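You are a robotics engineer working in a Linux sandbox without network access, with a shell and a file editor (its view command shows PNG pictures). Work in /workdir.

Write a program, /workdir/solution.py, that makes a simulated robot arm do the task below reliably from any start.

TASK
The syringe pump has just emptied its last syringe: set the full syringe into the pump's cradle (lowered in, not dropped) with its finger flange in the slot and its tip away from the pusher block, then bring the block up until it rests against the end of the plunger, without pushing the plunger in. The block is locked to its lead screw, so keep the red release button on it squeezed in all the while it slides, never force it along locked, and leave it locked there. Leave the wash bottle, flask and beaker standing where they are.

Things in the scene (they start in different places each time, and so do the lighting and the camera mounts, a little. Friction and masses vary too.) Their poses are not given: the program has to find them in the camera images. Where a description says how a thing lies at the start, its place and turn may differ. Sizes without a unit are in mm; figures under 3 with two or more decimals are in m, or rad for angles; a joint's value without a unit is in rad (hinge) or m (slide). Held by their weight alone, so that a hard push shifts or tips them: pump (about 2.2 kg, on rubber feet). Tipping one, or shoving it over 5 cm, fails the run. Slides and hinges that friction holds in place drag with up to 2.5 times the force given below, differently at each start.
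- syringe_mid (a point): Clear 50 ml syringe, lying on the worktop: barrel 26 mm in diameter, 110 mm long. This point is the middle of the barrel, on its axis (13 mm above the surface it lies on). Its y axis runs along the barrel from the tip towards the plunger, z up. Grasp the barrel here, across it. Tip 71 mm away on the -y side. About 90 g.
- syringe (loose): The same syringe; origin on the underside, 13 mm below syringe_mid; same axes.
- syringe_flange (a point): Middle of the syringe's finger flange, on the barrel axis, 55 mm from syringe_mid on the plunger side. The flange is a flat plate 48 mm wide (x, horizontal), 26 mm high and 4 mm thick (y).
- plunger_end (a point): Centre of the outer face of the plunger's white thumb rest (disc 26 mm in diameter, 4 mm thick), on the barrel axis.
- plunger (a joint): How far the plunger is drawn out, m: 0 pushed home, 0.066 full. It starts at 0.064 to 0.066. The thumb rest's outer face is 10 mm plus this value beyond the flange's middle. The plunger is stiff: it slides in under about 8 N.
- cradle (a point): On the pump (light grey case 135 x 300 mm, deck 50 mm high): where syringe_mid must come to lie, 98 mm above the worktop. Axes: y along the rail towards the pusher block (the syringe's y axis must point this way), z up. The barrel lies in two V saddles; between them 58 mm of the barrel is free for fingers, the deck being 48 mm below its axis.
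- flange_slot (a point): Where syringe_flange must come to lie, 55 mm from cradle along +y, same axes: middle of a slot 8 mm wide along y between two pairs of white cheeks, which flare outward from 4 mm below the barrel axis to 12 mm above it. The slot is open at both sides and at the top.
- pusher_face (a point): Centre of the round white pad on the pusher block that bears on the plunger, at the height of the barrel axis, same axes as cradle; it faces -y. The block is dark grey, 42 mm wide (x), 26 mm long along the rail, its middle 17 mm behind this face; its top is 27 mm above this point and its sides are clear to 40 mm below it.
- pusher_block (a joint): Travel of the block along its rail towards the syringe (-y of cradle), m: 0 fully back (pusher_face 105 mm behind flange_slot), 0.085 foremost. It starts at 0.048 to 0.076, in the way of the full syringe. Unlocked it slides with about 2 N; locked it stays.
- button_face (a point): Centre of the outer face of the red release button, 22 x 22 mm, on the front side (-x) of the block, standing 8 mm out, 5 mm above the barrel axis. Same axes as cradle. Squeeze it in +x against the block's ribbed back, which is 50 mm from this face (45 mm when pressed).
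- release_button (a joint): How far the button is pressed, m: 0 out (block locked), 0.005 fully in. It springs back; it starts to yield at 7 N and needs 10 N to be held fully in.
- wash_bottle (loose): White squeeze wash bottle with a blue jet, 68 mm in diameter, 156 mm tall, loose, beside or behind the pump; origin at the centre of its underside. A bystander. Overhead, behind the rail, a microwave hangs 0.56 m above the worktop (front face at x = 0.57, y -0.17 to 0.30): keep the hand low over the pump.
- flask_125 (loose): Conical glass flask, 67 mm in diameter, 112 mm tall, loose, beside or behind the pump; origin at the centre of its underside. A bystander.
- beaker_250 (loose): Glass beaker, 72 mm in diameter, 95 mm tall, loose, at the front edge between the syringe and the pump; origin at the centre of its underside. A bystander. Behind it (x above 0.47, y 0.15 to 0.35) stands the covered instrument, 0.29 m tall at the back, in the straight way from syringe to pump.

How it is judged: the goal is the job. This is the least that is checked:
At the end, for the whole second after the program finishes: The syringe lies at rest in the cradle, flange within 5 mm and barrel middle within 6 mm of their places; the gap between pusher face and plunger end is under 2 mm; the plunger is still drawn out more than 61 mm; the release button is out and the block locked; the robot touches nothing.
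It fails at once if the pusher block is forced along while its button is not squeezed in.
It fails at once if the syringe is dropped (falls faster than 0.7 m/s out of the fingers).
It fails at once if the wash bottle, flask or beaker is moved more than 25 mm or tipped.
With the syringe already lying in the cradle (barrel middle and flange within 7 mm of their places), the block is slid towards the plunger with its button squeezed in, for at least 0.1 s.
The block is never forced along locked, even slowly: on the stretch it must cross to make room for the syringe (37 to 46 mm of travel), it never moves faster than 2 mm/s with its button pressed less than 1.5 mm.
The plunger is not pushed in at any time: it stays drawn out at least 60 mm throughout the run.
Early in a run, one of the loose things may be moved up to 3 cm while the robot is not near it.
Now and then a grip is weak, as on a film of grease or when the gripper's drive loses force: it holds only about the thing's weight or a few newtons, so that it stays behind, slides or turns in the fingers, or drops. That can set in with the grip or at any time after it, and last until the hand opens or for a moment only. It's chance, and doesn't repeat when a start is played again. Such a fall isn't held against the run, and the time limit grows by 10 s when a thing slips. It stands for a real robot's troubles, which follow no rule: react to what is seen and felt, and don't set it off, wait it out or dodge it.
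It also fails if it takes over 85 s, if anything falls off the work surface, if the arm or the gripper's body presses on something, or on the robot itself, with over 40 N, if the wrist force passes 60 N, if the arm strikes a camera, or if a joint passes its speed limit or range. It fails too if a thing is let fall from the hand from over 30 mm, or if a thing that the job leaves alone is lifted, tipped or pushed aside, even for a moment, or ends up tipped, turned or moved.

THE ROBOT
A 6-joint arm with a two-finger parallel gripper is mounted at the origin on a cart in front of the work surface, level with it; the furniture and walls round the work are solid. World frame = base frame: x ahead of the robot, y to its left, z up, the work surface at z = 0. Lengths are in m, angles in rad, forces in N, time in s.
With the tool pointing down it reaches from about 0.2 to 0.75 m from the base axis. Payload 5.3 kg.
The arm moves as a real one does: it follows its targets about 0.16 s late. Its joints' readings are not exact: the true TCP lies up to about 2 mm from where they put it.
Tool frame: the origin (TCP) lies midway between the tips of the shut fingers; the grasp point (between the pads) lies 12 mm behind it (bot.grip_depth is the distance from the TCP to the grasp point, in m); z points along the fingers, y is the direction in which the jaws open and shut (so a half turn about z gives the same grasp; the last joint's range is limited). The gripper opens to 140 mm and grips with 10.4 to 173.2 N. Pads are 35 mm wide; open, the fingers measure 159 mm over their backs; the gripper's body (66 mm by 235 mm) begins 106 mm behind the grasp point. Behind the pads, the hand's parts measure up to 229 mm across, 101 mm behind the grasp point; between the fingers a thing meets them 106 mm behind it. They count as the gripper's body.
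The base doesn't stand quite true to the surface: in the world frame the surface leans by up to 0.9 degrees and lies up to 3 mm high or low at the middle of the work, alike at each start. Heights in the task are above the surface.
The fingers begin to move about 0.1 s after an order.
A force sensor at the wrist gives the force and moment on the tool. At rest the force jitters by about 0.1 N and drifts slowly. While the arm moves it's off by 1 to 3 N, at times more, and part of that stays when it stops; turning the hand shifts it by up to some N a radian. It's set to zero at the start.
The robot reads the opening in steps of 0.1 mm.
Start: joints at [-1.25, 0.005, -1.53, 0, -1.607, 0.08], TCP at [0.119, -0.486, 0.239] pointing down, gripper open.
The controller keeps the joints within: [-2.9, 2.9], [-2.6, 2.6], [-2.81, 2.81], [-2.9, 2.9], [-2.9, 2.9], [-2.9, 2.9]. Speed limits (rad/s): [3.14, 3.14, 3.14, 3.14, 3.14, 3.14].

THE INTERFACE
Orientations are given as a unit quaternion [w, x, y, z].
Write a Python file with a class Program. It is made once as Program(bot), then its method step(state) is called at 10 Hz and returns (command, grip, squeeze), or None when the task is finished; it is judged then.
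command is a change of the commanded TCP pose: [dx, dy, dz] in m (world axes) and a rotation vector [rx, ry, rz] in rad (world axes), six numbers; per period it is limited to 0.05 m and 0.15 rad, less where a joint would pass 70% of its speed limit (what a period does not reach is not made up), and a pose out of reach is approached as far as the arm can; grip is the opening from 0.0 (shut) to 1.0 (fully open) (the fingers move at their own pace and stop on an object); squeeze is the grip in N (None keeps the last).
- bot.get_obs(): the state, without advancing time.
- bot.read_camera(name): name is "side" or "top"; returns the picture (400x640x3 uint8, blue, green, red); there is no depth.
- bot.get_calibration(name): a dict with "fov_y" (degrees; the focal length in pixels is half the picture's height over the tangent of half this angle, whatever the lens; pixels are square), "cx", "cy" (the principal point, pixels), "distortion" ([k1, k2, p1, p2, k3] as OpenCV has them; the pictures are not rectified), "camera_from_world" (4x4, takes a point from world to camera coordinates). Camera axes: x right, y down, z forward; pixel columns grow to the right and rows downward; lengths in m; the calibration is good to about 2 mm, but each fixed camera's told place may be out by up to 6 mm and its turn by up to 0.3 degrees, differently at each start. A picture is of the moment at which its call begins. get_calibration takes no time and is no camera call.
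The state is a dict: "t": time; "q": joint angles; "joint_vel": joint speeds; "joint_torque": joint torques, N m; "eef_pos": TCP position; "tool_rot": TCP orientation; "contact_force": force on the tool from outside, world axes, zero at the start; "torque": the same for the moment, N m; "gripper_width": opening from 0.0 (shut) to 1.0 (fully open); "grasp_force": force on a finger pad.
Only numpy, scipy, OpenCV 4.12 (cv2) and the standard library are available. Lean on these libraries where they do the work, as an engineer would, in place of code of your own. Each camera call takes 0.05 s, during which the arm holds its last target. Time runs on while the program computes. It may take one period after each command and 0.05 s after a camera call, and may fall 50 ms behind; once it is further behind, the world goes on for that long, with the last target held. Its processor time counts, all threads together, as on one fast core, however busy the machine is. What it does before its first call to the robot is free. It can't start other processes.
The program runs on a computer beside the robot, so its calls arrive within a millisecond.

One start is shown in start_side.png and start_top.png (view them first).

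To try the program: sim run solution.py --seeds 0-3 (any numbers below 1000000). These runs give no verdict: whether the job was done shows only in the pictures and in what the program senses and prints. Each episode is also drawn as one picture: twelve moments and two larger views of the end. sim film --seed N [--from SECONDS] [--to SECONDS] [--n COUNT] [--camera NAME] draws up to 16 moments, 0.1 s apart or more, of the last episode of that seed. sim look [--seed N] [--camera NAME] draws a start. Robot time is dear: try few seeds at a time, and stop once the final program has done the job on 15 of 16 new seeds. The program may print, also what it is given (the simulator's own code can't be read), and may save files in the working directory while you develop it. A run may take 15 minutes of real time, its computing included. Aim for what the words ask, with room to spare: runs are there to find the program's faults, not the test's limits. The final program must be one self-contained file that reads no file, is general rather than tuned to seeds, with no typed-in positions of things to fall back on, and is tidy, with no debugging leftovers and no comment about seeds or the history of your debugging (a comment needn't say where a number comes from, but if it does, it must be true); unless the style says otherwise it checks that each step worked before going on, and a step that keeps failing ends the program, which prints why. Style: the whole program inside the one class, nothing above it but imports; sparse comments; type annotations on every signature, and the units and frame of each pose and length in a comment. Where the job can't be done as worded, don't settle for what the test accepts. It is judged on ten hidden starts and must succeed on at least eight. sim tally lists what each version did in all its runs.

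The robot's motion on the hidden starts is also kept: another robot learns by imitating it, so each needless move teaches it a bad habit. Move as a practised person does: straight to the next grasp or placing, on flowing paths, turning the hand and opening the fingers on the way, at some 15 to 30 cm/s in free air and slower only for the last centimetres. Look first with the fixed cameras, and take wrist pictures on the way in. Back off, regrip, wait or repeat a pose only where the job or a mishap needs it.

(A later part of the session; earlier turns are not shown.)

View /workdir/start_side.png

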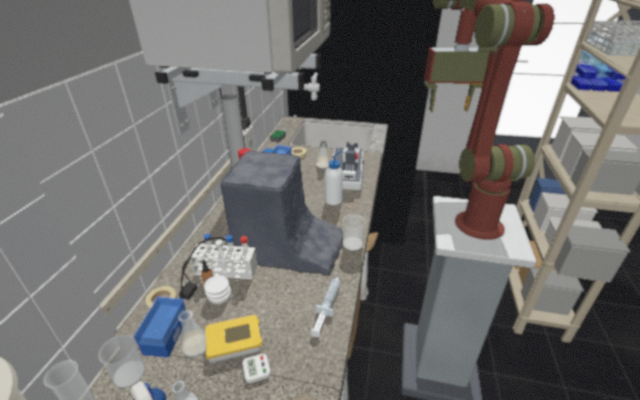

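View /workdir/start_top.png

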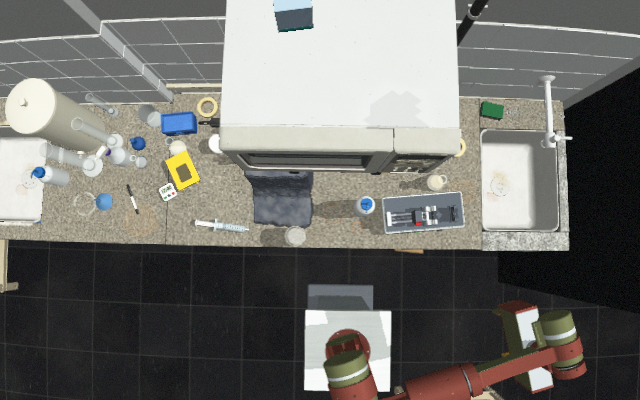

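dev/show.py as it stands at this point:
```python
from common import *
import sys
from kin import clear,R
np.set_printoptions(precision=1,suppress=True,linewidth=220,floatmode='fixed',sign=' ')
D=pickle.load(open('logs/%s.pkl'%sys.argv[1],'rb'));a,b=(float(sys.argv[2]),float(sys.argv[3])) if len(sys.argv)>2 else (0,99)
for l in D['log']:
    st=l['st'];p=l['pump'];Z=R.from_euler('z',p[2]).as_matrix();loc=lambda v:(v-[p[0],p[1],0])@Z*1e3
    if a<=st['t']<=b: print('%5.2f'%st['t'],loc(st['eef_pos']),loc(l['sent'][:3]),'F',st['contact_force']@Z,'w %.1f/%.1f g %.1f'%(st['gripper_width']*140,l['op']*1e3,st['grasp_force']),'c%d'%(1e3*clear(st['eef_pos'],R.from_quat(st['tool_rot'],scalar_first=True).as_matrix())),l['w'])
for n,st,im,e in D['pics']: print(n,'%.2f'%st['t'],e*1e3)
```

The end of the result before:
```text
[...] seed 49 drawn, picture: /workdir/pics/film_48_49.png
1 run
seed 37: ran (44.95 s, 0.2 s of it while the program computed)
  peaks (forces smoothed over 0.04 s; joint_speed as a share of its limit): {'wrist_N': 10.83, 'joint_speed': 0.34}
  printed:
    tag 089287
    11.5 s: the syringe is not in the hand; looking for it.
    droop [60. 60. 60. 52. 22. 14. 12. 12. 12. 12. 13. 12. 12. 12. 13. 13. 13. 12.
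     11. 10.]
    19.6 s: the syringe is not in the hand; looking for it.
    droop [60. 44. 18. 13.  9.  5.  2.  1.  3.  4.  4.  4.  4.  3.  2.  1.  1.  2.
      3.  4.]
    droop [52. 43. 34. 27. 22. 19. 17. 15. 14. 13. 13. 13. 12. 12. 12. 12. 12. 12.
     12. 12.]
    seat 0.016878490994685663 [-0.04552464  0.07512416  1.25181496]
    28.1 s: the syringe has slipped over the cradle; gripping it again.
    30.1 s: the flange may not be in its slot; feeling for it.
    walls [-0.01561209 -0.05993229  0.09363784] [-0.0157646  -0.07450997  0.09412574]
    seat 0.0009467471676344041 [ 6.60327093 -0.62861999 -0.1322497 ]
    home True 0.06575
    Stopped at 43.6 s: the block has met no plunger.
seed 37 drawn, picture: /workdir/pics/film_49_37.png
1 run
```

```bash
cd /workdir/dev; python3 show.py 089445 3 9.5 | cut -c1-170; python3 show.py 089445 19.5 36 | cut -c1-170 | awk 'NR%2==0'
```

View /workdir/pics/film_48_49.png

View /workdir/pics/film_49_37.png

```text
 3.00 [-16.6  37.8 108.1] [-17.0  43.0  94.9] F [ 0.3 -0.4 -0.4] w 76.0/76.0 g 0.0 c109 _clear_block/_grip_block/_go
 3.10 [-16.8  39.5 101.5] [-17.0  46.0  94.9] F [ 0.3 -0.2 -0.5] w 76.0/76.0 g 0.0 c111 _clear_block/_grip_block/_go
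 3.20 [-17.0  41.7  97.4] [-17.0  48.3  94.9] F [-0.2 -0.5  0.0] w 76.0/58.0 g 0.0 c112 _clear_block/_grip_block/_wait
 3.30 [-17.6  44.3  94.3] [-17.0  49.8  94.9] F [ 0.4  0.5 -0.4] w 76.0/58.0 g 0.0 c111 _clear_block/_grip_block/_wait
 3.40 [-18.3  46.9  91.9] [-17.0  50.5  94.9] F [-0.1  0.3 -0.4] w 62.1/58.0 g 0.0 c111 _clear_block/_grip_block/_wait
 3.50 [-18.1  49.2  91.6] [-17.0  50.5  94.9] F [ 0.1  0.6 -0.4] w 58.5/58.0 g 0.0 c110 _clear_block/_grip_block/_wait
 3.60 [-17.7  50.2  92.7] [-17.0  50.5  94.9] F [-0.1  0.6  0.0] w 58.1/52.0 g 0.0 c108 _clear_block/_grip_block/_follow_rail/_nudge
 3.70 [-17.4  50.3  93.8] [-17.0  50.5  94.9] F [ 0.2  0.4 -0.2] w 58.0/50.0 g 0.0 c106 _clear_block/_grip_block/_follow_rail/_nudge
 3.80 [-17.2  50.3  94.6] [-17.0  50.5  94.9] F [ 0.1  0.0  0.0] w 52.9/48.0 g 0.0 c106 _clear_block/_grip_block/_follow_rail/_nudge
 3.90 [-17.5  50.4  94.8] [-17.3  50.6  94.9] F [-7.5 -2.1  0.3] w 50.5/46.0 g 3.7 c105 _clear_block/_grip_block/_follow_rail/_nudge
 4.00 [-17.3  50.4  94.8] [-17.3  50.6  94.8] F [ 0.1 -0.1 -2.2] w 48.4/44.0 g 8.2 c105 _clear_block/_grip_block/_follow_rail/_nudge
 4.10 [-16.5  50.4  94.8] [-17.1  50.5  94.5] F [ 4.5  1.5 -4.9] w 46.6/40.0 g 11.6 c105 _clear_block/_grip_block/_follow_rail/_nudge
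 4.20 [-15.9  50.4  94.9] [-16.9  50.5  94.3] F [ 6.5  0.9 -4.6] w 44.9/0.0 g 16.0 c105 _clear_block/_grip_block/_follow_rail/_nudge
 4.30 [-15.9  50.4  94.9] [-16.7  52.5  94.0] F [ 6.3  0.2 -4.8] w 44.9/0.0 g 16.0 c105 _clear_block/_slide_back/_follow_rail/_nudge
 4.40 [-15.7  50.4  94.8] [-16.5  56.5  93.7] F [ 5.3 -0.4 -4.8] w 44.9/0.0 g 16.0 c105 _clear_block/_slide_back/_follow_rail/_nudge
 4.50 [-15.7  51.2  94.8] [-16.4  62.4  93.7] F [ 4.7 -2.5  0.7] w 44.9/0.0 g 16.0 c104 _clear_block/_slide_back/_follow_rail/_nudge
 4.60 [-15.7  53.9  94.7] [-16.3  68.4  93.8] F [ 3.8 -3.2  1.4] w 44.9/0.0 g 16.0 c101 _clear_block/_slide_back/_follow_rail/_nudge
 4.70 [-15.7  58.9  94.7] [-16.1  74.4  93.8] F [ 4.3 -2.6  1.0] w 44.9/0.0 g 16.0 c97 _clear_block/_slide_back/_follow_rail/_nudge
 4.80 [-17.7  65.2  94.4] [-17.7  65.2  94.4] F [-0.5  0.7  0.2] w 51.8/76.0 g 0.0 c93 _clear_block/_open/_wait
 4.90 [-16.9  69.8  94.4] [-17.7  65.2  94.4] F [-0.7  1.3 -0.8] w 52.9/76.0 g 0.5 c89 _clear_block/_open/_wait
 5.00 [-16.8  69.9  94.5] [-17.6  63.4  94.5] F [ 0.5  0.2 -0.2] w 69.5/76.0 g 0.0 c89 _clear_block/_grip_block/_go
 5.15 [-16.6  68.8  94.8] [-17.4  59.8  94.6] F [ 0.2  0.6 -0.4] w 75.7/76.0 g 0.0 c89 _clear_block/_grip_block/_go
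 5.25 [-15.0  65.7  96.3] [-17.3  56.9  94.7] F [ 0.6  0.2 -0.0] w 75.9/76.0 g 0.0 c90 _clear_block/_grip_block/_go
 5.35 [-14.7  62.5  97.3] [-17.1  54.8  94.8] F [ 0.1  0.2  0.3] w 76.0/76.0 g 0.0 c92 _clear_block/_grip_block/_go
 5.45 [-14.8  59.6  97.2] [-17.0  55.3  94.9] F [ 0.9  0.6 -0.2] w 76.0/76.0 g 0.0 c96 _clear_block/_grip_block/_go
 5.55 [-15.7  56.6  96.4] [-17.0  58.3  94.9] F [ 0.2 -0.6 -0.6] w 76.0/76.0 g 0.0 c99 _clear_block/_grip_block/_go
 5.65 [-16.3  55.7  95.8] [-17.0  60.5  94.9] F [-0.5  0.7 -0.9] w 76.0/58.0 g 0.0 c100 _clear_block/_grip_block/_wait
 5.75 [-16.3  55.6  95.8] [-17.0  62.0  94.9] F [-0.0  0.2 -0.0] w 76.0/58.0 g 0.0 c100 _clear_block/_grip_block/_wait
 5.85 [-16.7  56.0  95.5] [-17.0  62.8  94.9] F [ 0.2 -0.9 -0.2] w 62.0/58.0 g 0.0 c100 _clear_block/_grip_block/_wait
 5.95 [-18.3  58.5  94.0] [-17.0  62.8  94.9] F [ 0.9  0.2 -1.1] w 58.5/58.0 g 0.0 c100 _clear_block/_grip_block/_wait
 6.05 [-19.4  60.9  93.7] [-17.0  62.8  94.9] F [ 0.2  0.3 -0.6] w 58.1/52.0 g 0.0 c99 _clear_block/_grip_block/_follow_rail/_nudge
 6.15 [-19.0  61.8  94.1] [-17.0  62.8  94.9] F [ 0.8  0.1 -0.0] w 58.0/50.0 g 0.0 c97 _clear_block/_grip_block/_follow_rail/_nudge
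 6.25 [-18.3  62.0  94.6] [-17.0  62.8  94.9] F [ 0.4  0.5 -0.1] w 52.9/48.0 g 0.0 c96 _clear_block/_grip_block/_follow_rail/_nudge
 6.35 [-18.1  62.2  94.9] [-17.1  62.8  94.9] F [-2.2 -0.8 -1.3] w 50.4/46.0 g 1.2 c95 _clear_block/_grip_block/_follow_rail/_nudge
 6.45 [-17.4  62.1  95.0] [-17.0  62.8  94.8] F [ 2.2  1.0 -2.5] w 48.5/44.0 g 9.2 c94 _clear_block/_grip_block/_follow_rail/_nudge
 6.55 [-16.7  62.1  94.9] [-16.8  62.7  94.8] F [ 6.9  2.1 -2.5] w 46.6/40.0 g 12.7 c94 _clear_block/_grip_block/_follow_rail/_nudge
 6.65 [-16.3  62.1  95.1] [-16.5  62.7  94.8] F [ 9.3  2.1 -0.5] w 44.9/0.0 g 16.0 c94 _clear_block/_grip_block/_follow_rail/_nudge
 6.75 [-16.2  62.1  95.0] [-16.2  64.7  94.8] F [ 8.9  1.3 -0.5] w 44.9/0.0 g 16.0 c93 _clear_block/_slide_back/_follow_rail/_nudge
 6.85 [-16.1  62.1  95.0] [-15.9  68.6  94.8] F [ 8.0 -1.2 -0.4] w 44.9/0.0 g 16.0 c93 _clear_block/_slide_back/_follow_rail/_nudge
 6.95 [-17.0  63.0  94.9] [-17.0  63.0  94.9] F [-6.7 -3.0  3.2] w 51.9/76.0 g 3.6 c93 _clear_block/_open/_wait
 7.05 [-16.0  64.4  94.9] [-17.0  63.0  94.9] F [ 5.0 -2.1 -3.3] w 44.9/76.0 g 16.0 c91 _clear_block/_open/_wait
 7.15 [-16.1  64.5  94.9] [-17.0  60.9  94.9] F [-2.3  2.4  0.4] w 63.4/76.0 g 0.0 c91 _clear_block/_grip_block/_go
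 7.30 [-16.1  64.4  94.9] [-17.0  59.6  94.9] F [ 0.0  0.3 -0.2] w 75.5/76.0 g 0.0 c91 _clear_block/_grip_block/_go
 7.40 [-16.4  63.7  95.7] [-17.0  59.1  94.9] F [-0.1  0.4 -0.3] w 75.9/76.0 g 0.0 c92 _clear_block/_grip_block/_go
 7.50 [-16.3  61.8  97.0] [-17.0  59.3  94.9] F [ 0.7 -0.0  0.3] w 76.0/76.0 g 0.0 c93 _clear_block/_grip_block/_go
 7.60 [-16.3  60.3  96.9] [-17.0  62.3  94.9] F [ 0.1 -0.0 -0.0] w 76.0/76.0 g 0.0 c94 _clear_block/_grip_block/_go
 7.70 [-16.5  59.9  96.4] [-17.0  64.5  94.9] F [ 0.1 -0.1 -0.8] w 76.0/58.0 g 0.0 c95 _clear_block/_grip_block/_wait
 7.80 [-16.5  59.9  96.4] [-17.0  66.0  94.9] F [ 0.3 -0.1  0.0] w 76.0/58.0 g 0.0 c95 _clear_block/_grip_block/_wait
 7.90 [-16.8  60.1  96.1] [-17.0  66.8  94.9] F [ 1.0 -0.2  0.5] w 62.0/58.0 g 0.0 c96 _clear_block/_grip_block/_wait
 8.00 [-18.6  62.2  94.6] [-17.0  66.8  94.9] F [-0.4  0.1  0.5] w 58.5/58.0 g 0.0 c96 _clear_block/_grip_block/_wait
 8.10 [-19.9  64.5  93.5] [-17.0  66.8  94.9] F [ 0.6 -0.2 -0.7] w 58.1/52.0 g 0.0 c96 _clear_block/_grip_block/_follow_rail/_nudge
 8.20 [-19.3  65.3  93.4] [-17.0  66.8  94.9] F [ 0.2 -0.5 -0.6] w 58.0/50.0 g 0.0 c94 _clear_block/_grip_block/_follow_rail/_nudge
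 8.30 [-18.2  66.1  94.3] [-17.0  66.8  94.9] F [ 0.5  0.4 -0.5] w 52.9/48.0 g 0.0 c93 _clear_block/_grip_block/_follow_rail/_nudge
 8.40 [-18.1  66.4  94.7] [-17.2  66.8  94.8] F [-5.5 -2.8 -2.6] w 50.4/46.0 g 2.6 c92 _clear_block/_grip_block/_follow_rail/_nudge
 8.50 [-17.6  66.4  94.7] [-17.2  66.8  94.7] F [-0.4 -0.5 -4.0] w 48.4/44.0 g 7.7 c92 _clear_block/_grip_block/_follow_rail/_nudge
 8.60 [-16.7  66.4  94.7] [-17.1  66.8  94.3] F [ 3.5  0.5 -6.8] w 46.6/40.0 g 10.9 c91 _clear_block/_grip_block/_follow_rail/_nudge
 8.70 [-16.1  66.4  94.8] [-17.0  66.8  93.9] F [ 5.4  0.2 -7.3] w 44.9/0.0 g 16.0 c91 _clear_block/_grip_block/_follow_rail/_nudge
 8.80 [-16.0  66.4  94.7] [-16.8  68.8  93.5] F [ 5.2  0.4 -7.2] w 44.9/0.0 g 16.0 c91 _clear_block/_slide_back/_follow_rail/_nudge
 8.90 [-16.0  66.5  94.6] [-16.7  72.7  93.5] F [ 6.3 -2.3 -1.1] w 44.9/0.0 g 16.0 c91 _clear_block/_slide_back/_follow_rail/_nudge
 9.00 [-16.0  67.4  94.6] [-16.5  78.7  93.5] F [ 5.9 -2.9 -0.1] w 44.9/0.0 g 16.0 c90 _clear_block/_slide_back/_follow_rail/_nudge
 9.10 [-16.0  70.5  94.6] [-16.4  84.7  93.5] F [ 4.3 -3.0  0.6] w 44.9/0.0 g 16.0 c87 _clear_block/_slide_back/_follow_rail/_nudge
 9.20 [-16.0  75.3  94.6] [-16.3  89.8  93.6] F [ 4.6 -3.2  0.4] w 44.9/0.0 g 16.0 c83 _clear_block/_slide_back/_follow_rail/_nudge
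 9.30 [-16.0  81.1  94.6] [-16.2  93.6  93.6] F [ 4.1 -2.1  1.3] w 44.9/0.0 g 16.0 c79 _clear_block/_slide_back/_follow_rail/_nudge
 9.40 [-16.0  86.7  94.6] [-16.1  96.2  93.7] F [ 4.3 -2.2  2.0] w 44.9/0.0 g 16.0 c74 _clear_block/_slide_back/_follow_rail/_nudge
 9.50 [-16.0  91.2  94.6] [-16.0  97.9  93.9] F [ 4.3 -2.1  2.5] w 44.9/0.0 g 16.0 c70 _clear_block/_slide_back/_follow_rail/_nudge
side 0.00 [ 0.0  0.0  0.0  0.0  0.0  0.0]
top 0.05 [ 0.0  0.0  0.0  0.0  0.0  0.0]
top 1.40 [ 0.7 -1.0  0.0 -0.9 -0.6  0.6]
top 2.45 [ 0.9 -0.9  0.5 -0.5 -0.4  1.0]
top 5.00 [ 1.1 -0.4  1.6  0.8  0.3  3.6]
top 7.15 [ 1.0 -0.7  1.4  0.8  0.2  3.1]
top 10.00 [ 1.0 -0.6  1.5  0.9  0.2  3.2]
top 12.11 [ 1.1 -0.6  1.5  0.7  0.2  3.1]
top 14.06 [ 0.8 -0.9  1.6  1.4 -0.3  3.3]
top 15.61 [ 1.1 -1.1  1.6  1.2 -0.1  2.1]
side 15.61 [ 0.9 -1.3  1.4  1.4 -0.0  2.2]
side 17.31 [ 0.9 -1.3  1.4  1.4 -0.0  2.2]
side 19.06 [ 0.9 -1.3  1.4  1.4 -0.0  2.2]
top 20.01 [ 0.9 -1.3  1.4  1.4 -0.0  2.2]
top 24.66 [ 0.9 -1.3  1.4  1.4 -0.0  2.2]
top 27.41 [ 1.0 -1.6  1.4  2.3 -0.0  1.8]
top 29.46 [ 1.0 -1.6  1.4  2.2 -0.0  1.8]
top 35.31 [ 0.9 -1.6  1.4  2.0 -0.0  1.8]
19.61 [-76.5 -29.3 204.7] [-38.2 -52.3 175.8] F [-5.2  6.0 10.5] w 25.2/0.0 g 35.0 c22 _load_syringe/_carry/_go
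19.81 [-49.0 -46.6 184.7] [-18.9 -61.2 156.9] F [ 3.2 -1.2  5.7] w 25.2/0.0 g 35.0 c19 _load_syringe/_seat/_go
20.01 [-26.9 -57.5 164.3] [-15.0 -62.9 142.1] F [ 1.3 -2.2  1.9] w 25.2/0.0 g 35.0 c23 _load_syringe/_seat/_go
20.26 [-14.9 -63.3 147.8] [-15.0 -62.9 120.4] F [ 1.7 -1.1  0.9] w 25.2/0.0 g 35.0 c26 _load_syringe/_seat/_lower/_nudge
20.46 [-13.7 -64.6 132.4] [-13.1 -64.7 138.0] F [ 1.0 -0.4 -3.8] w 25.6/0.0 g 12.0 c27 _load_syringe/_seat/_lower/_nudge
20.66 [-13.2 -64.9 134.8] [-13.1 -64.7 134.0] F [ 0.7 -0.0  0.1] w 25.6/0.0 g 12.0 c27 _load_syringe/_seat/_lower/_nudge
20.86 [-13.3 -64.9 134.7] [-13.2 -64.7 130.0] F [ 0.4  0.1 -0.4] w 25.6/0.0 g 12.0 c28 _load_syringe/_seat/_lower/_nudge
21.06 [-13.5 -64.8 133.9] [-13.2 -64.7 126.0] F [-0.1  0.0  0.4] w 25.6/0.0 g 12.0 c28 _load_syringe/_seat/_lower/_nudge
21.26 [-12.8 -65.2 129.2] [-13.3 -64.7 122.0] F [-0.2 -1.2  1.0] w 25.6/0.0 g 12.0 c28 _load_syringe/_seat/_lower/_nudge
21.46 [-13.1 -65.0 124.0] [-13.4 -64.7 118.0] F [ 0.1 -0.2  1.1] w 25.6/0.0 g 12.0 c28 _load_syringe/_seat/_lower/_nudge
21.66 [-13.3 -64.9 119.6] [-13.4 -64.7 114.0] F [-0.1 -0.4  1.8] w 25.6/0.0 g 12.0 c29 _load_syringe/_seat/_lower/_nudge
21.86 [-13.3 -64.8 115.6] [-13.5 -64.7 110.9] F [ 0.1 -0.7  2.2] w 25.6/0.0 g 12.0 c29 _load_syringe/_seat/_lower/_nudge
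22.06 [-13.4 -64.8 112.2] [-13.5 -64.7 108.1] F [ 0.1 -0.5  1.7] w 25.6/0.0 g 12.0 c30 _load_syringe/_seat/_lower/_nudge
22.26 [-13.4 -64.8 109.3] [-13.6 -64.6 105.3] F [ 0.2 -0.2  2.2] w 25.6/0.0 g 12.0 c30 _load_syringe/_seat/_lower/_nudge
22.46 [-13.5 -64.7 106.5] [-13.6 -64.6 102.5] F [-0.1 -0.3  2.4] w 25.6/0.0 g 12.0 c30 _load_syringe/_seat/_lower/_nudge
22.66 [-13.5 -64.7 103.7] [-13.7 -64.6  99.7] F [ 0.2  0.1  2.3] w 25.6/0.0 g 12.0 c31 _load_syringe/_seat/_lower/_nudge
22.86 [-13.6 -64.7 100.9] [-13.7 -64.6  97.4] F [ 0.5  0.2  2.5] w 25.6/0.0 g 12.0 c32 _load_syringe/_seat/_lower/_nudge
23.06 [-13.6 -64.6  98.4] [-13.8 -64.5  95.6] F [ 0.4  0.6  2.7] w 25.6/0.0 g 12.0 c33 _load_syringe/_seat/_lower/_nudge
23.26 [-13.7 -64.6  96.8] [-13.7 -64.6  97.5] F [ 0.4  0.6  2.7] w 25.6/60.0 g 12.0 c33 _load_syringe/_seat/_open/_wait
23.46 [-13.7 -64.6  96.7] [-13.7 -64.6 108.7] F [ 0.5  0.5 -0.2] w 58.0/60.0 g 0.0 c33 _bring_block_up/_go
23.66 [-14.7 -63.8 101.0] [-13.7 -64.6 135.0] F [ 0.4  0.4 -0.9] w 59.9/60.0 g 0.0 c33 _bring_block_up/_go
23.86 [-14.9 -64.2 123.8] [-14.1 -43.4 154.6] F [-0.5 -1.0 -0.3] w 60.0/76.0 g 0.0 c29 _bring_block_up/_grip_block/_go
24.06 [-14.2 -48.8 149.0] [-15.0   6.1 160.6] F [ 0.4 -0.5  1.3] w 75.6/76.0 g 0.0 c29 _bring_block_up/_grip_block/_go
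24.26 [-12.3  -8.3 161.5] [-16.2  62.6 163.0] F [ 0.2  0.2  0.6] w 76.0/76.0 g 0.0 c29 _bring_block_up/_grip_block/_go
24.46 [-12.9  44.6 164.8] [-16.9  97.9 154.6] F [ 1.7  1.3  0.0] w 76.0/76.0 g 0.0 c29 _bring_block_up/_grip_block/_go
24.66 [-14.0  82.9 161.3] [-17.0 104.6 132.4] F [ 0.9  0.9  1.3] w 76.0/76.0 g 0.0 c30 _bring_block_up/_grip_block/_go
24.91 [-17.3 101.4 142.2] [-17.0 104.8 109.9] F [ 0.7  0.6  0.4] w 76.0/76.0 g 0.0 c33 _bring_block_up/_grip_block/_go
25.11 [-17.0 104.1 117.5] [-17.0 102.7  97.4] F [ 0.5  0.7 -0.3] w 76.0/76.0 g 0.0 c45 _bring_block_up/_grip_block/_go
25.31 [-16.4 104.4 101.7] [-17.0  97.5  94.9] F [ 1.1  0.6 -0.5] w 76.0/76.0 g 0.0 c56 _bring_block_up/_grip_block/_go
25.51 [-16.8 103.4  95.4] [-17.0  93.8  94.9] F [ 0.7  0.2 -0.1] w 76.0/58.0 g 0.0 c63 _bring_block_up/_grip_block/_wait
25.71 [-16.9  96.8  93.7] [-17.0  93.0  94.9] F [ 1.1  0.1 -0.2] w 58.5/58.0 g 0.0 c67 _bring_block_up/_grip_block/_wait
25.91 [-15.7  92.8  94.3] [-17.0  93.0  94.9] F [ 1.1  0.4  0.1] w 58.0/50.0 g 0.0 c69 _bring_block_up/_grip_block/_follow_rail/_nudge
26.11 [-17.8  92.5  94.4] [-17.2  93.0  94.7] F [-4.8  1.8 -2.4] w 50.4/46.0 g 2.7 c69 _bring_block_up/_grip_block/_follow_rail/_nudge
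26.31 [-17.5  92.4  94.5] [-17.0  93.0  93.7] F [ 4.9  0.7 -8.5] w 46.6/40.0 g 11.5 c69 _bring_block_up/_grip_block/_follow_rail/_nudge
26.51 [-17.4  92.4  94.4] [-16.7  91.6  93.2] F [ 4.9  1.9 -3.0] w 44.9/0.0 g 16.0 c69 _bring_block_up/_slide_up/_follow_rail/_nudge
26.71 [-17.2  91.9  94.3] [-16.8  89.0  93.7] F [-3.9  2.8  6.4] w 44.9/0.0 g 16.0 c70 _bring_block_up/_slide_up/_follow_rail/_nudge
26.91 [-17.2  89.9  94.4] [-17.1  86.9  94.0] F [-4.4  2.9  2.5] w 44.9/0.0 g 16.0 c72 _bring_block_up/_slide_up/_follow_rail/_nudge
27.11 [-17.2  88.0  94.4] [-17.4  85.4  94.0] F [-3.9  3.0 -0.2] w 44.9/0.0 g 16.0 c74 _bring_block_up/_slide_up/_follow_rail/_nudge
27.31 [-17.8  86.6  94.4] [-18.2  87.2  94.4] F [-1.3  2.2 -0.8] w 52.9/76.0 g 1.1 c75 _bring_block_up/_open/_wait
27.56 [-17.8  86.6  94.4] [-17.6  92.9  94.6] F [ 0.8  0.4 -0.0] w 75.7/76.0 g 0.0 c75 _bring_block_up/_grip_block/_go
27.76 [-19.0  88.7  94.1] [-17.0  95.5  94.9] F [ 0.4  0.2 -0.3] w 76.0/76.0 g 0.0 c74 _bring_block_up/_grip_block/_go
27.96 [-18.4  92.2  94.4] [-17.0  90.3  94.9] F [ 0.9  0.6 -0.2] w 76.0/58.0 g 0.0 c69 _bring_block_up/_grip_block/_wait
28.16 [-18.4  92.3  94.5] [-17.0  88.0  94.9] F [ 0.7 -0.1 -0.1] w 62.1/58.0 g 0.0 c69 _bring_block_up/_grip_block/_wait
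28.36 [-15.7  89.8  96.6] [-17.0  88.0  94.9] F [ 1.0  0.1  0.2] w 58.1/52.0 g 0.0 c68 _bring_block_up/_grip_block/_follow_rail/_nudge
28.56 [-17.1  88.8  96.6] [-17.3  88.1  95.1] F [-6.7  0.2  4.2] w 53.0/48.0 g 3.7 c70 _bring_block_up/_grip_block/_follow_rail/_nudge
28.76 [-17.7  88.7  96.6] [-17.9  88.1  95.5] F [-7.9  2.2  3.3] w 48.4/44.0 g 4.2 c71 _bring_block_up/_grip_block/_follow_rail/_nudge
28.96 [-17.4  88.5  96.8] [-17.7  88.1  95.2] F [ 3.7  0.9 -5.3] w 44.9/0.0 g 16.0 c71 _bring_block_up/_grip_block/_follow_rail/_nudge
29.16 [-17.4  88.4  96.6] [-17.5  86.9  95.2] F [ 5.9  2.7  5.0] w 44.9/0.0 g 16.0 c71 _bring_block_up/_slide_up/_follow_rail/_nudge
29.36 [-17.5  87.4  96.2] [-18.1  87.9  96.2] F [ 5.8  0.8 -3.8] w 44.9/76.0 g 16.0 c73 _bring_block_up/_open/_wait
29.61 [-17.7  87.3  96.2] [-17.6  92.3  95.6] F [ 0.5  0.6 -0.4] w 75.5/76.0 g 0.0 c73 _bring_block_up/_grip_block/_go
29.81 [-18.3  88.1  95.7] [-17.0  93.8  94.9] F [ 0.7  0.2  0.2] w 76.0/76.0 g 0.0 c73 _bring_block_up/_grip_block/_go
30.01 [-18.4  91.0  94.0] [-17.0  88.5  94.9] F [ 0.8  0.6  0.1] w 76.0/58.0 g 0.0 c72 _bring_block_up/_grip_block/_wait
30.21 [-18.4  91.0  94.0] [-17.0  86.3  94.9] F [ 0.5 -0.1  0.2] w 62.1/58.0 g 0.0 c71 _bring_block_up/_grip_block/_wait
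30.41 [-15.8  88.7  96.1] [-17.0  86.3  94.9] F [-2.6  3.5 -1.1] w 58.1/52.0 g 1.7 c70 _bring_block_up/_grip_block/_follow_rail/_nudge
30.61 [-16.0  87.4  96.7] [-17.1  86.3  94.6] F [-6.2  2.3 -3.0] w 52.9/48.0 g 3.7 c71 _bring_block_up/_grip_block/_follow_rail/_nudge
30.81 [-15.7  87.2  96.8] [-16.9  86.3  94.4] F [ 4.0  3.4 -4.2] w 48.5/44.0 g 10.0 c71 _bring_block_up/_grip_block/_follow_rail/_nudge
31.01 [-15.0  86.6  96.7] [-16.3  86.2  94.3] F [ 5.7  3.0 -0.6] w 45.0/0.0 g 16.0 c72 _bring_block_up/_grip_block/_follow_rail/_nudge
31.21 [-14.9  86.3  96.6] [-16.1  85.5  95.1] F [ 0.4  3.2  7.1] w 45.0/0.0 g 15.9 c72 _bring_block_up/_slide_up/_follow_rail/_nudge
31.41 [-14.9  85.7  96.7] [-15.9  84.7  95.7] F [ 0.3  2.9  3.5] w 45.0/0.0 g 15.9 c73 _bring_block_up/_slide_up/_follow_rail/_nudge
31.61 [-14.9  84.9  96.7] [-15.7  84.0  96.3] F [ 2.2  2.9  3.8] w 45.0/0.0 g 15.9 c74 _bring_block_up/_slide_up/_follow_rail/_nudge
31.81 [-14.9  84.2  96.8] [-15.3  83.3  96.6] F [ 3.3  2.6  1.4] w 45.0/0.0 g 15.9 c75 _bring_block_up/_slide_up/_follow_rail/_nudge
32.01 [-14.9  83.6  96.8] [-15.0  82.5  96.6] F [ 2.7  2.6 -1.4] w 45.0/0.0 g 16.0 c76 _bring_block_up/_slide_up/_follow_rail/_nudge
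32.21 [-14.9  83.0  96.9] [-14.7  81.8  96.5] F [ 1.1  3.0 -3.6] w 45.0/0.0 g 16.0 c76 _bring_block_up/_slide_up/_follow_rail/_nudge
32.41 [-14.9  82.4  96.9] [-14.6  81.1  96.2] F [-0.3  3.6 -4.1] w 44.9/0.0 g 16.0 c77 _bring_block_up/_slide_up/_follow_rail/_nudge
32.61 [-14.8  81.2  96.9] [-14.5  80.4  96.1] F [-1.4  3.1 -2.4] w 44.9/0.0 g 16.0 c78 _bring_block_up/_slide_up/_follow_rail/_nudge
32.81 [-14.8  80.4  96.8] [-14.5  79.7  96.1] F [-2.3  3.1 -1.7] w 44.9/0.0 g 15.9 c78 _bring_block_up/_slide_up/_follow_rail/_nudge
33.01 [-14.8  79.6  96.8] [-14.5  79.0  96.1] F [-3.2  3.0 -0.5] w 44.9/0.0 g 15.9 c79 _bring_block_up/_slide_up/_follow_rail/_nudge
33.21 [-14.8  78.9  96.8] [-14.6  78.3  96.2] F [-4.0  3.1  0.6] w 44.9/0.0 g 15.9 c79 _bring_block_up/_slide_up/_follow_rail/_nudge
33.41 [-14.8  78.2  96.8] [-14.6  77.6  96.3] F [-4.3  3.1  0.7] w 44.9/0.0 g 15.9 c80 _bring_block_up/_slide_up/_follow_rail/_nudge
33.61 [-14.8  77.5  96.8] [-14.7  76.9  96.4] F [-4.1  3.0  0.3] w 44.9/0.0 g 15.9 c80 _bring_block_up/_slide_up/_follow_rail/_nudge
33.81 [-14.8  76.8  96.8] [-14.7  76.2  96.5] F [-3.7  3.0  0.1] w 44.9/0.0 g 15.9 c81 _bring_block_up/_slide_up/_follow_rail/_nudge
34.01 [-14.8  76.0  96.8] [-14.7  75.5  96.5] F [-3.8  2.5 -0.5] w 44.9/0.0 g 15.9 c81 _bring_block_up/_slide_up/_follow_rail/_nudge
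34.21 [-14.8  75.3  96.8] [-14.7  74.8  96.5] F [-3.6  2.6 -0.3] w 44.9/0.0 g 15.9 c82 _bring_block_up/_slide_up/_follow_rail/_nudge
34.41 [-14.8  74.6  96.8] [-14.7  74.1  96.5] F [-3.2  2.7 -0.7] w 44.9/0.0 g 15.9 c83 _bring_block_up/_slide_up/_follow_rail/_nudge
34.61 [-14.8  73.9  96.8] [-14.7  73.4  96.5] F [-3.6  2.6 -0.6] w 44.9/0.0 g 15.9 c83 _bring_block_up/_slide_up/_follow_rail/_nudge
34.81 [-14.8  73.2  96.8] [-14.7  72.7  96.5] F [-3.7  2.7 -0.7] w 44.9/0.0 g 15.9 c84 _bring_block_up/_slide_up/_follow_rail/_nudge
35.01 [-14.8  72.5  96.8] [-14.7  72.0  96.5] F [-3.7  2.6 -0.5] w 44.9/0.0 g 15.9 c84 _bring_block_up/_slide_up/_follow_rail/_nudge
35.21 [-14.8  71.9  96.8] [-14.8  72.2  96.8] F [-3.5  2.7 -1.4] w 44.9/76.0 g 15.9 c85 _bring_block_up/_open/_wait
side 0.00 [ 0.0  0.0  0.0  0.0  0.0  0.0]
top 1.40 [ 0.7 -1.0  0.0 -0.9 -0.6  0.6]
top 5.00 [ 1.1 -0.4  1.6  0.8  0.3  3.6]
top 10.00 [ 1.0 -0.6  1.5  0.9  0.2  3.2]
top 14.06 [ 0.8 -0.9  1.6  1.4 -0.3  3.3]
side 15.61 [ 0.9 -1.3  1.4  1.4 -0.0  2.2]
side 19.06 [ 0.9 -1.3  1.4  1.4 -0.0  2.2]
top 24.66 [ 0.9 -1.3  1.4  1.4 -0.0  2.2]
top 29.46 [ 1.0 -1.6  1.4  2.2 -0.0  1.8]
```

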